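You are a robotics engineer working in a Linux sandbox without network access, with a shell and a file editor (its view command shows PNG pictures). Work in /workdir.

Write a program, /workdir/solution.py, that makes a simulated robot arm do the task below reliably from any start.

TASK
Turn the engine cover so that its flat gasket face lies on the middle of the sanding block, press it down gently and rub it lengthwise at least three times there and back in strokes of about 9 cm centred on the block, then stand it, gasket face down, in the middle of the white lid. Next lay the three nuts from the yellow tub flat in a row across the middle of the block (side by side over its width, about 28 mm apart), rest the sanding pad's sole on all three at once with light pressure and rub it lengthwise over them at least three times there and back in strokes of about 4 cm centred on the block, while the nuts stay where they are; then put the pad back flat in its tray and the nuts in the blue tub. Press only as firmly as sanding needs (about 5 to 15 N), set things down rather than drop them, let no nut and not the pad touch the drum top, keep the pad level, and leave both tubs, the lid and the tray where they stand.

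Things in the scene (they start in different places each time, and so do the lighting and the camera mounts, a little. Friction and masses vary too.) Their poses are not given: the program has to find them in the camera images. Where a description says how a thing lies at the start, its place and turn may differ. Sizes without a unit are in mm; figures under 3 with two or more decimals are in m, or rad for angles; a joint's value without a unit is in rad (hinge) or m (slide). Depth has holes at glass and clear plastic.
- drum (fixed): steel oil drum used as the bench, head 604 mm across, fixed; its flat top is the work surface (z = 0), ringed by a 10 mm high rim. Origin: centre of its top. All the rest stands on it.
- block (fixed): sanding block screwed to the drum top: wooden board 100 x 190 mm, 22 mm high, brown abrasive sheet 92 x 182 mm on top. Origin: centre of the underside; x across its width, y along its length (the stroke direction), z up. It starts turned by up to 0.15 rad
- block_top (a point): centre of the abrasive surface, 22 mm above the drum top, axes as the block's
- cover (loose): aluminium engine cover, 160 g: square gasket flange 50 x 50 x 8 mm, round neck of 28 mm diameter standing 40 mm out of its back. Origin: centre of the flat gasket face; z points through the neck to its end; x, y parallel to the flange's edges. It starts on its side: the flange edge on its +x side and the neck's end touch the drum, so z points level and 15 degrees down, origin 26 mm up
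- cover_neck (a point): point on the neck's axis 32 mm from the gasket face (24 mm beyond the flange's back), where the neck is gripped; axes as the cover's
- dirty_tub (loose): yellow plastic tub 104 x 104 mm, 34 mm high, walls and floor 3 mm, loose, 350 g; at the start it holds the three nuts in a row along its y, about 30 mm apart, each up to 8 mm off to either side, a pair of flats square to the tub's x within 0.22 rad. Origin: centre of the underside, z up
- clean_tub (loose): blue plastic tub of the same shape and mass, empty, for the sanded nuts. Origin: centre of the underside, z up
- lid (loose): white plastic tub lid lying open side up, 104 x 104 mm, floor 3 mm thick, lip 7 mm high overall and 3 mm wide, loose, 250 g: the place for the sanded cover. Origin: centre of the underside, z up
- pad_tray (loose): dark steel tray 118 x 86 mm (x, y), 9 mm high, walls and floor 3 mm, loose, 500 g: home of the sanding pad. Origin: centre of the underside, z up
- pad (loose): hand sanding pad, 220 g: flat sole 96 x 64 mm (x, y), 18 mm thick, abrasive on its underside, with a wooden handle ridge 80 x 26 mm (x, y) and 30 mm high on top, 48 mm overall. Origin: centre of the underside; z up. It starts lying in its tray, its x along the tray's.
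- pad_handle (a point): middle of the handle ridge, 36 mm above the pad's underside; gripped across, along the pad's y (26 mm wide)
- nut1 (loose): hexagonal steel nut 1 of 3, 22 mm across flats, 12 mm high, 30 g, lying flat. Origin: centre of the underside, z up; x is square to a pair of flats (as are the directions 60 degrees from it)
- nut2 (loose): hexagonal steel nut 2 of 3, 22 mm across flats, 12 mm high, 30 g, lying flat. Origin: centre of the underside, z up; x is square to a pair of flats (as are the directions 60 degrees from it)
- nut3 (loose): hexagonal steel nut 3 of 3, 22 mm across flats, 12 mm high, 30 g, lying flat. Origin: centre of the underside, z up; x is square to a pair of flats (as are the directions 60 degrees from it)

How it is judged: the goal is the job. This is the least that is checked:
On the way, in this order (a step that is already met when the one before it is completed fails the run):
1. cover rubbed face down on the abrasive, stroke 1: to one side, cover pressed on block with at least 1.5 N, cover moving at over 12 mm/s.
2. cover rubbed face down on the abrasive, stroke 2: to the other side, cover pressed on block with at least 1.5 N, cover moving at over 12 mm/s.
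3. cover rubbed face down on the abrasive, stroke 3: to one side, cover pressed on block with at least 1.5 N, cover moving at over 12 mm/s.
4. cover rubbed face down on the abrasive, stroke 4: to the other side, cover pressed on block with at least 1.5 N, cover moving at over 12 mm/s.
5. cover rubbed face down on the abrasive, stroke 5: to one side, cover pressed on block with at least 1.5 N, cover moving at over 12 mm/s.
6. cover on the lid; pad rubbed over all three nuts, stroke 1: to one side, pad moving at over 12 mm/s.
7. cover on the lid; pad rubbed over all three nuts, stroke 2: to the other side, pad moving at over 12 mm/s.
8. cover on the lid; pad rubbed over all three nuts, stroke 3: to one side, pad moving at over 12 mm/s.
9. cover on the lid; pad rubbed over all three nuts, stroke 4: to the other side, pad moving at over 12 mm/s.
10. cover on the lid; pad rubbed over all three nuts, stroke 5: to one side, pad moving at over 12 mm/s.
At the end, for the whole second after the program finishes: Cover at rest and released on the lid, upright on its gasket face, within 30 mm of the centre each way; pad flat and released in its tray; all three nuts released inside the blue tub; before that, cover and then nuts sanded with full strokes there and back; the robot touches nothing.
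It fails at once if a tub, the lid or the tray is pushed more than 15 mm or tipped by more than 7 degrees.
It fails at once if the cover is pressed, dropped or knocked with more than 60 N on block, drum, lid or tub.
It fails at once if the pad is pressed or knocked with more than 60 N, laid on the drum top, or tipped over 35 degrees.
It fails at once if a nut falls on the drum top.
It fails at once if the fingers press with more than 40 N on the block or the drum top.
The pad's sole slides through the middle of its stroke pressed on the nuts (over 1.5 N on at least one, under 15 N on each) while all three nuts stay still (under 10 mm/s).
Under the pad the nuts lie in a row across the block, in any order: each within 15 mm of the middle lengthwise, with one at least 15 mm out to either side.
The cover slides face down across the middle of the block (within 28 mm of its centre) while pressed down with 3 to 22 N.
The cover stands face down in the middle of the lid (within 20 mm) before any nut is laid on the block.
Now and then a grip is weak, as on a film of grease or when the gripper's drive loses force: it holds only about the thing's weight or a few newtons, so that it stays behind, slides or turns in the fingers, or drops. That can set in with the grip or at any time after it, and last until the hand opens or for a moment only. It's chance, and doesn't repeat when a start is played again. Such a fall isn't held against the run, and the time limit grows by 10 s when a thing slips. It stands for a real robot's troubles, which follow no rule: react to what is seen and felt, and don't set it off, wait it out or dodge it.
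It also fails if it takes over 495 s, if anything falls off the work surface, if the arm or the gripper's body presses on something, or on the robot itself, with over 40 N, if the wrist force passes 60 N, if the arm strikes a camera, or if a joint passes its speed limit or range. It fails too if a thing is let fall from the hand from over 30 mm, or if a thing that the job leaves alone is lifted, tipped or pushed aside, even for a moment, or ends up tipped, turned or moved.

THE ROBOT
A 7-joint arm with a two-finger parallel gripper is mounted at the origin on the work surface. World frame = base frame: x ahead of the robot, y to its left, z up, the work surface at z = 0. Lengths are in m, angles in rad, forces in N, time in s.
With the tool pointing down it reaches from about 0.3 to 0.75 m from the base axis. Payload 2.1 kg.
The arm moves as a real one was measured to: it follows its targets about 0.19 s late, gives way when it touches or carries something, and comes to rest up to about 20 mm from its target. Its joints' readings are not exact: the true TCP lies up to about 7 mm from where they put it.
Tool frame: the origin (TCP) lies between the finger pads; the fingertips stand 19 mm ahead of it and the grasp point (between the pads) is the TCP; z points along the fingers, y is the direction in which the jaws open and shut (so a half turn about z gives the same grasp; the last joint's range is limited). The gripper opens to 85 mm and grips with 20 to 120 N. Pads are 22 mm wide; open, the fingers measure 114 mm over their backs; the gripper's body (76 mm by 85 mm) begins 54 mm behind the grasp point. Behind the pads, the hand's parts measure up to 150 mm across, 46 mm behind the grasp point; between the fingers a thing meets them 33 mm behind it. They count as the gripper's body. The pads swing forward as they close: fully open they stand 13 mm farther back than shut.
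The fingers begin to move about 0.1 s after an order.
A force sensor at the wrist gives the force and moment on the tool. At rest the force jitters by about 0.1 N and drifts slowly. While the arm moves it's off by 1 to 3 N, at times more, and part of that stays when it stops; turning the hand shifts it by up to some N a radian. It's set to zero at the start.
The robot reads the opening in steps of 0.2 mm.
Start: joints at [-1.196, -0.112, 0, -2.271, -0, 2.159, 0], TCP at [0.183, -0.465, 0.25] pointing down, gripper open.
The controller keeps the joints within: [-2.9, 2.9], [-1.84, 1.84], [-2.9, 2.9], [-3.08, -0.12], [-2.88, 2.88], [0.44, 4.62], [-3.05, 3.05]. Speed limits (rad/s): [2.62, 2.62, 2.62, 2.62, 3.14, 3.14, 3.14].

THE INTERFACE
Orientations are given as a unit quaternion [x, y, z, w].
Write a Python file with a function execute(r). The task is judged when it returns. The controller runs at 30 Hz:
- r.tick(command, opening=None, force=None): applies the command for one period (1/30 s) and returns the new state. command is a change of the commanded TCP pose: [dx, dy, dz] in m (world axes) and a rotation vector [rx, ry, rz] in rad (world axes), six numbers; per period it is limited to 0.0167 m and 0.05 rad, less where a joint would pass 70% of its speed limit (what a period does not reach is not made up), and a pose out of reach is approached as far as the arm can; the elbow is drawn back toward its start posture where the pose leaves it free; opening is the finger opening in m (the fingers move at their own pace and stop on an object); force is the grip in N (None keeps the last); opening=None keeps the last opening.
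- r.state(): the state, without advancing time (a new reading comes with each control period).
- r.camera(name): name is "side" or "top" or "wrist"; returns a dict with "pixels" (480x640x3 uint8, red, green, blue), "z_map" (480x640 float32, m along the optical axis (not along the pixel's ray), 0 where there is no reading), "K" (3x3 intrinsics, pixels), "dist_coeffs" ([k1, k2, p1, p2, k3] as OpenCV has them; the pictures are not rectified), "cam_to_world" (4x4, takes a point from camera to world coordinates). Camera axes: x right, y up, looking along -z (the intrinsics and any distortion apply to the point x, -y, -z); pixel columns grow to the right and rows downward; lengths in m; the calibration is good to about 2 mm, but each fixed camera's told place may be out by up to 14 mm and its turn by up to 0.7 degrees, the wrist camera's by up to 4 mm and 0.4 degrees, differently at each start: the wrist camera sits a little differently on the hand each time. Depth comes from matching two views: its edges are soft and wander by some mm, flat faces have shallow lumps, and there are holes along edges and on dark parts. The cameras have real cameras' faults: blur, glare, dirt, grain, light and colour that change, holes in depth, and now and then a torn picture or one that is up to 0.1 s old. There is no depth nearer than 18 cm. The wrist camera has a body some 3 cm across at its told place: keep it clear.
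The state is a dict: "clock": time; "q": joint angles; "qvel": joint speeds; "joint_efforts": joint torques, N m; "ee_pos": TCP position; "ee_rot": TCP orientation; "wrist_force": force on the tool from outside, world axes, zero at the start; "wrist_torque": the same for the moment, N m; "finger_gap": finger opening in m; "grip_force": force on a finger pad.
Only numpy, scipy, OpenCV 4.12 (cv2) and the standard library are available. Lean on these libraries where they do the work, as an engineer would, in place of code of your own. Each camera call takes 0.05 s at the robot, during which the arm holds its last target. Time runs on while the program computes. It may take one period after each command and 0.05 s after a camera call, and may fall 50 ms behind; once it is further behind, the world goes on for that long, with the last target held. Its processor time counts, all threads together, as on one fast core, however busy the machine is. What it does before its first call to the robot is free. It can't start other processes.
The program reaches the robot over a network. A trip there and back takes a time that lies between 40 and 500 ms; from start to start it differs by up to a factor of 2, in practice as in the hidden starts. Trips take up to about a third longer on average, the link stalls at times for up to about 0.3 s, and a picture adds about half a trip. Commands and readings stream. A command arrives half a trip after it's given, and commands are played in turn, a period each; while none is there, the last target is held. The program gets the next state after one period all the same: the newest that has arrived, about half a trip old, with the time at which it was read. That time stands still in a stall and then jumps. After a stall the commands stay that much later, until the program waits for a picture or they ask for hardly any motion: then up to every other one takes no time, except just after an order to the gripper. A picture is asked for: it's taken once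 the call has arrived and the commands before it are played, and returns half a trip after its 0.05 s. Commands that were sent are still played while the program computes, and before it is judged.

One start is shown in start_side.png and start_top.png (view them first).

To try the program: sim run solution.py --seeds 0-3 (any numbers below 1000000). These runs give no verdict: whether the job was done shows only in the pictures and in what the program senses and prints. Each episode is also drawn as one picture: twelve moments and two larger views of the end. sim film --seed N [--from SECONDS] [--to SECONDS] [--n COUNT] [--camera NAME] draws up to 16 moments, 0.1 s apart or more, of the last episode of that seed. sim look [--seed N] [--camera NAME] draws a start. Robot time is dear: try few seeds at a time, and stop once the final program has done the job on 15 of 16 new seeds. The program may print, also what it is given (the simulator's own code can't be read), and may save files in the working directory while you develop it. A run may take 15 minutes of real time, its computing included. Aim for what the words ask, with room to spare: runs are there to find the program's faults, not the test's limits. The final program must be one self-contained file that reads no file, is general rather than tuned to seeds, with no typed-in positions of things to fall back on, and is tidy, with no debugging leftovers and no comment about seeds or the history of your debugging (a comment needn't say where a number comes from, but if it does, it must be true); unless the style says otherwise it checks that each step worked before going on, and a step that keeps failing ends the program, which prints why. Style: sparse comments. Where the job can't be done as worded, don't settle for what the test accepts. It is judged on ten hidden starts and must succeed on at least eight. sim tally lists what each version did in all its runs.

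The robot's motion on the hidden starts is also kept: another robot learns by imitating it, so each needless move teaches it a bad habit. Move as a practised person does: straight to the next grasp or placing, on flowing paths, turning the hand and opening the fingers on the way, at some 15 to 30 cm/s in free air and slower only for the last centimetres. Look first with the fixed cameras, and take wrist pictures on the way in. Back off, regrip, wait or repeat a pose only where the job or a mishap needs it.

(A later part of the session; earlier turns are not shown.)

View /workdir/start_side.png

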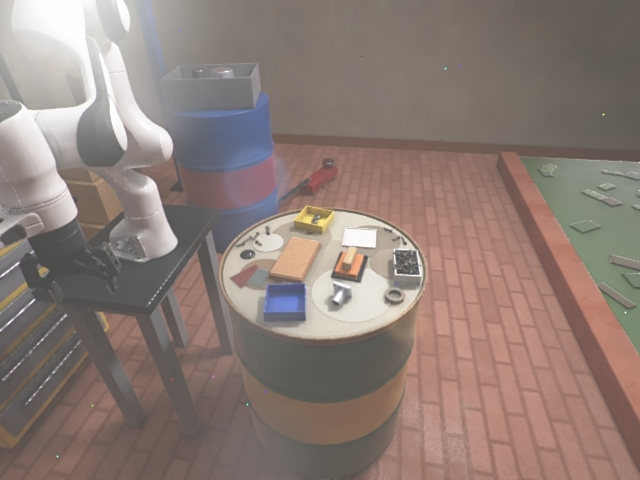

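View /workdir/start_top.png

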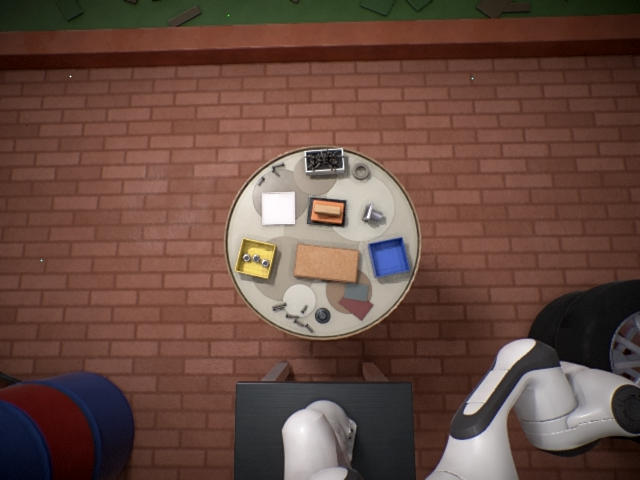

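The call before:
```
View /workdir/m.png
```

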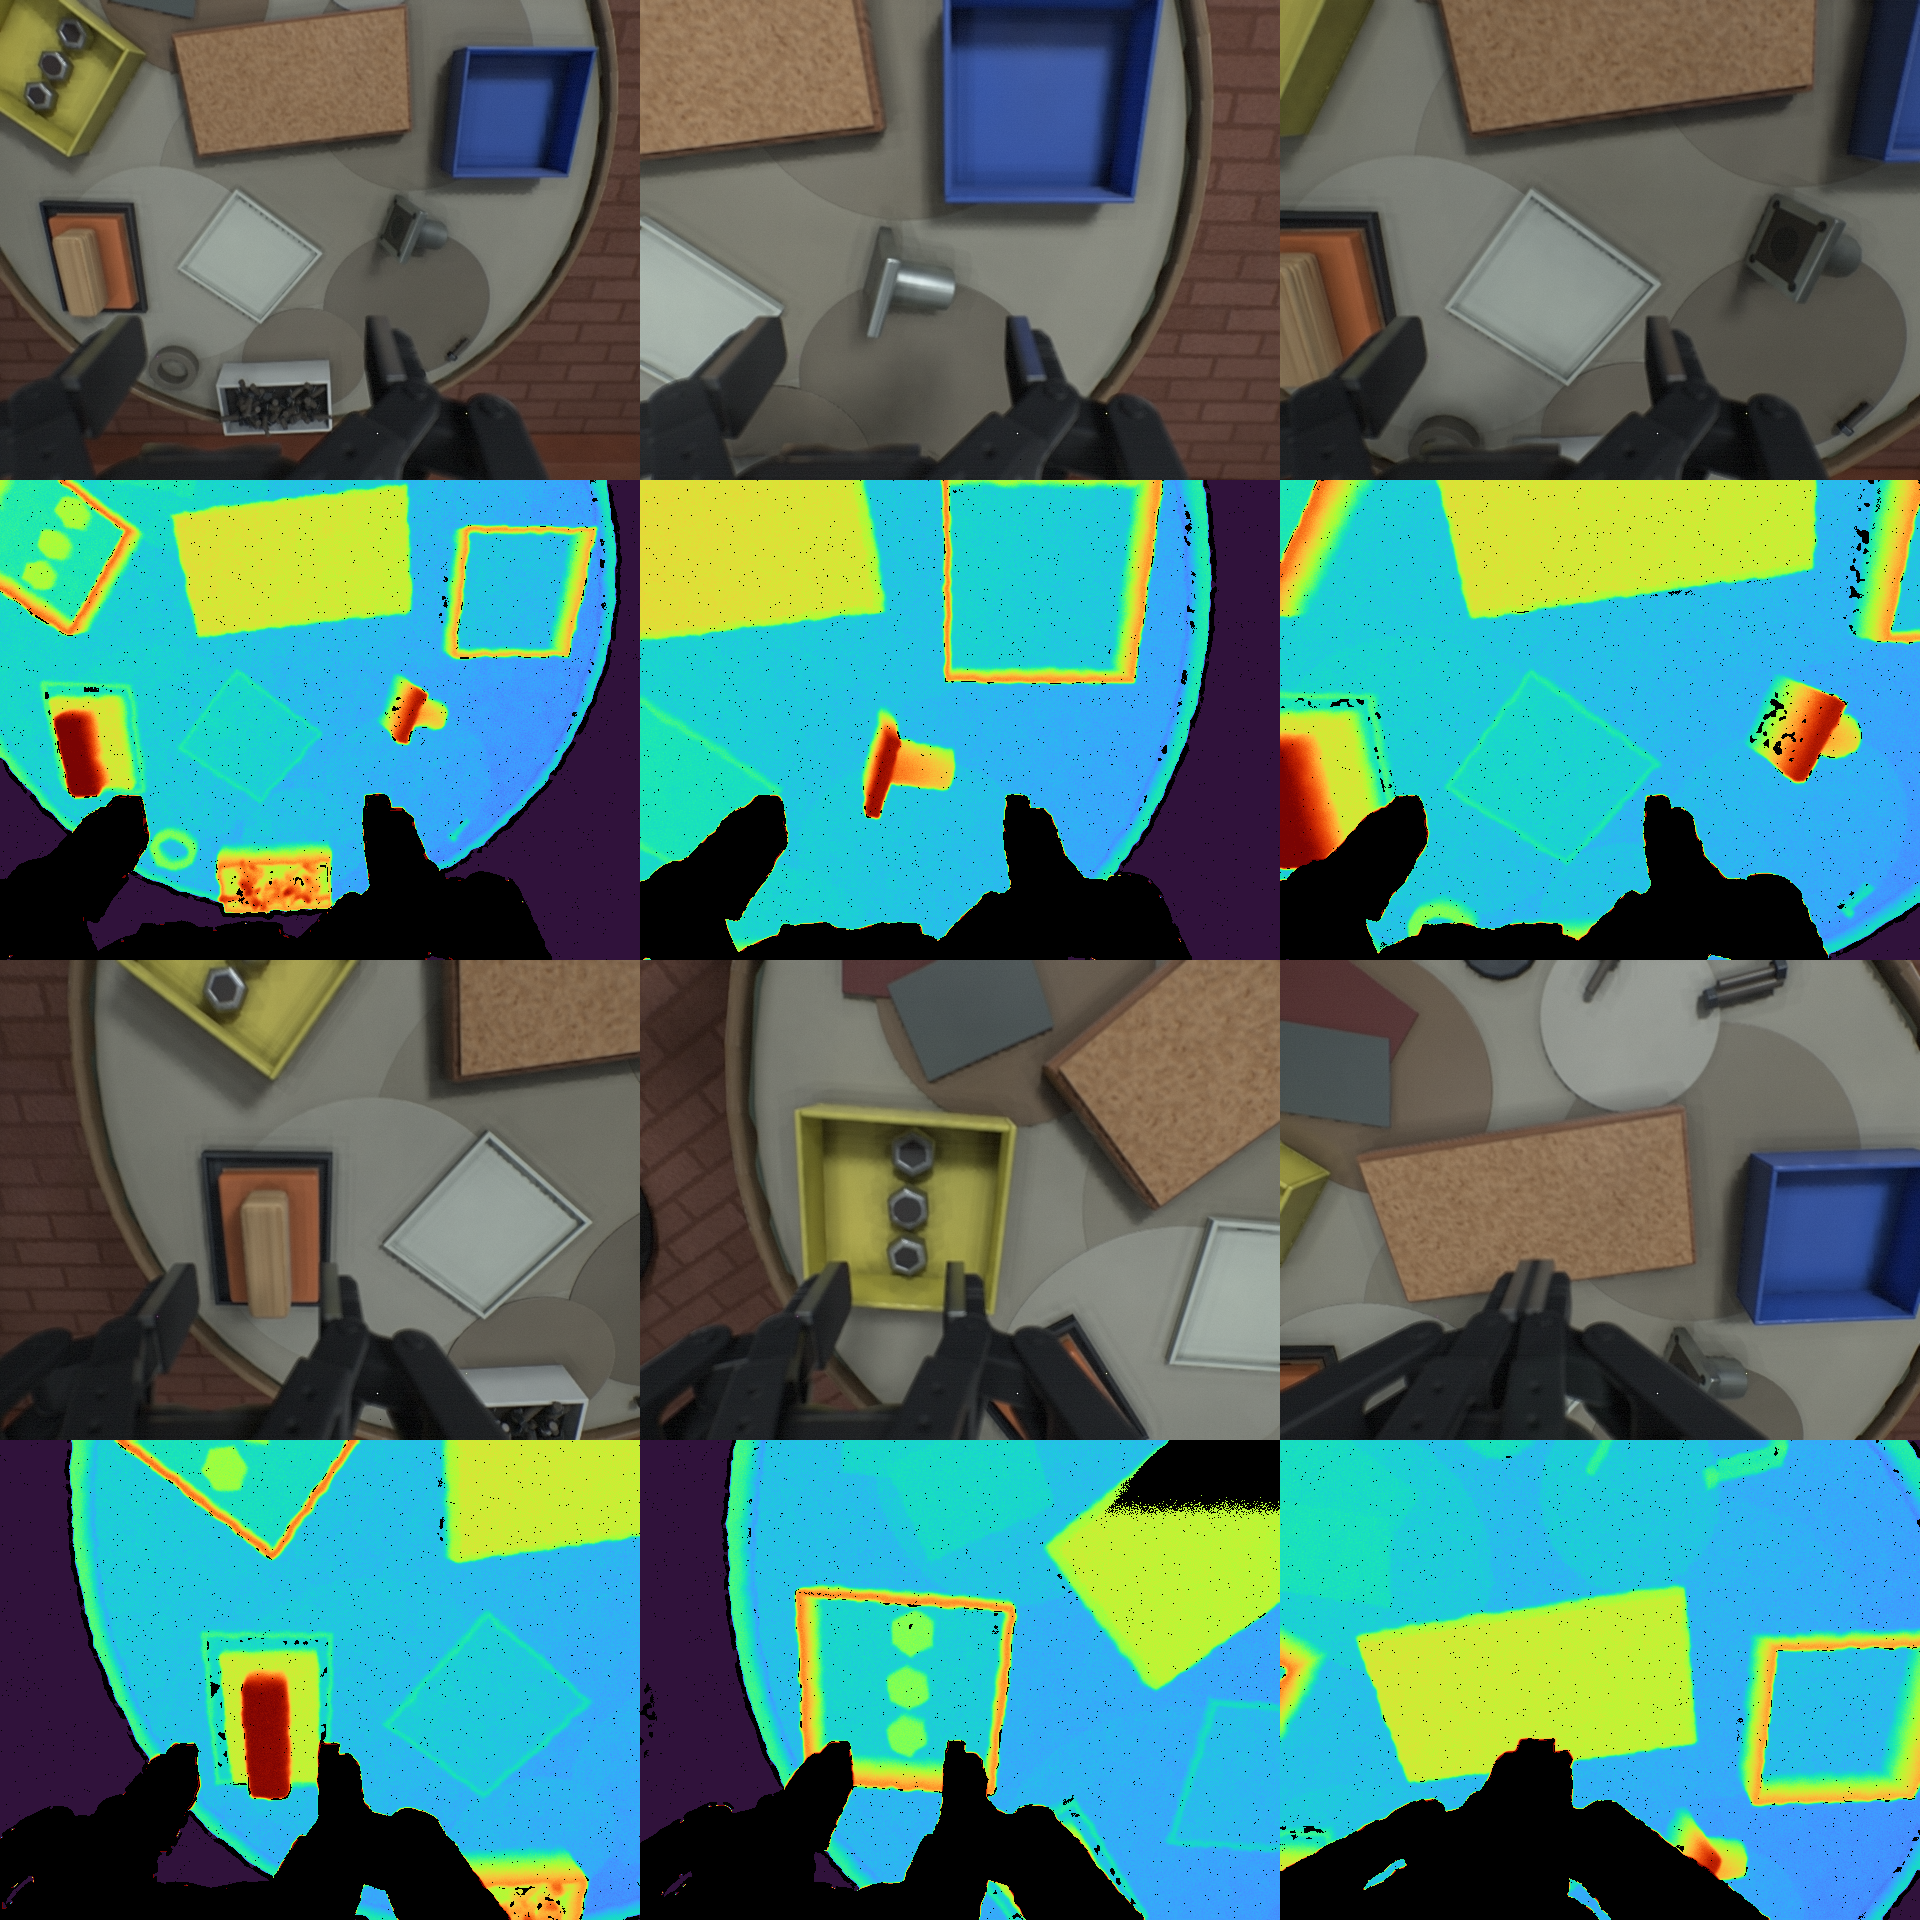

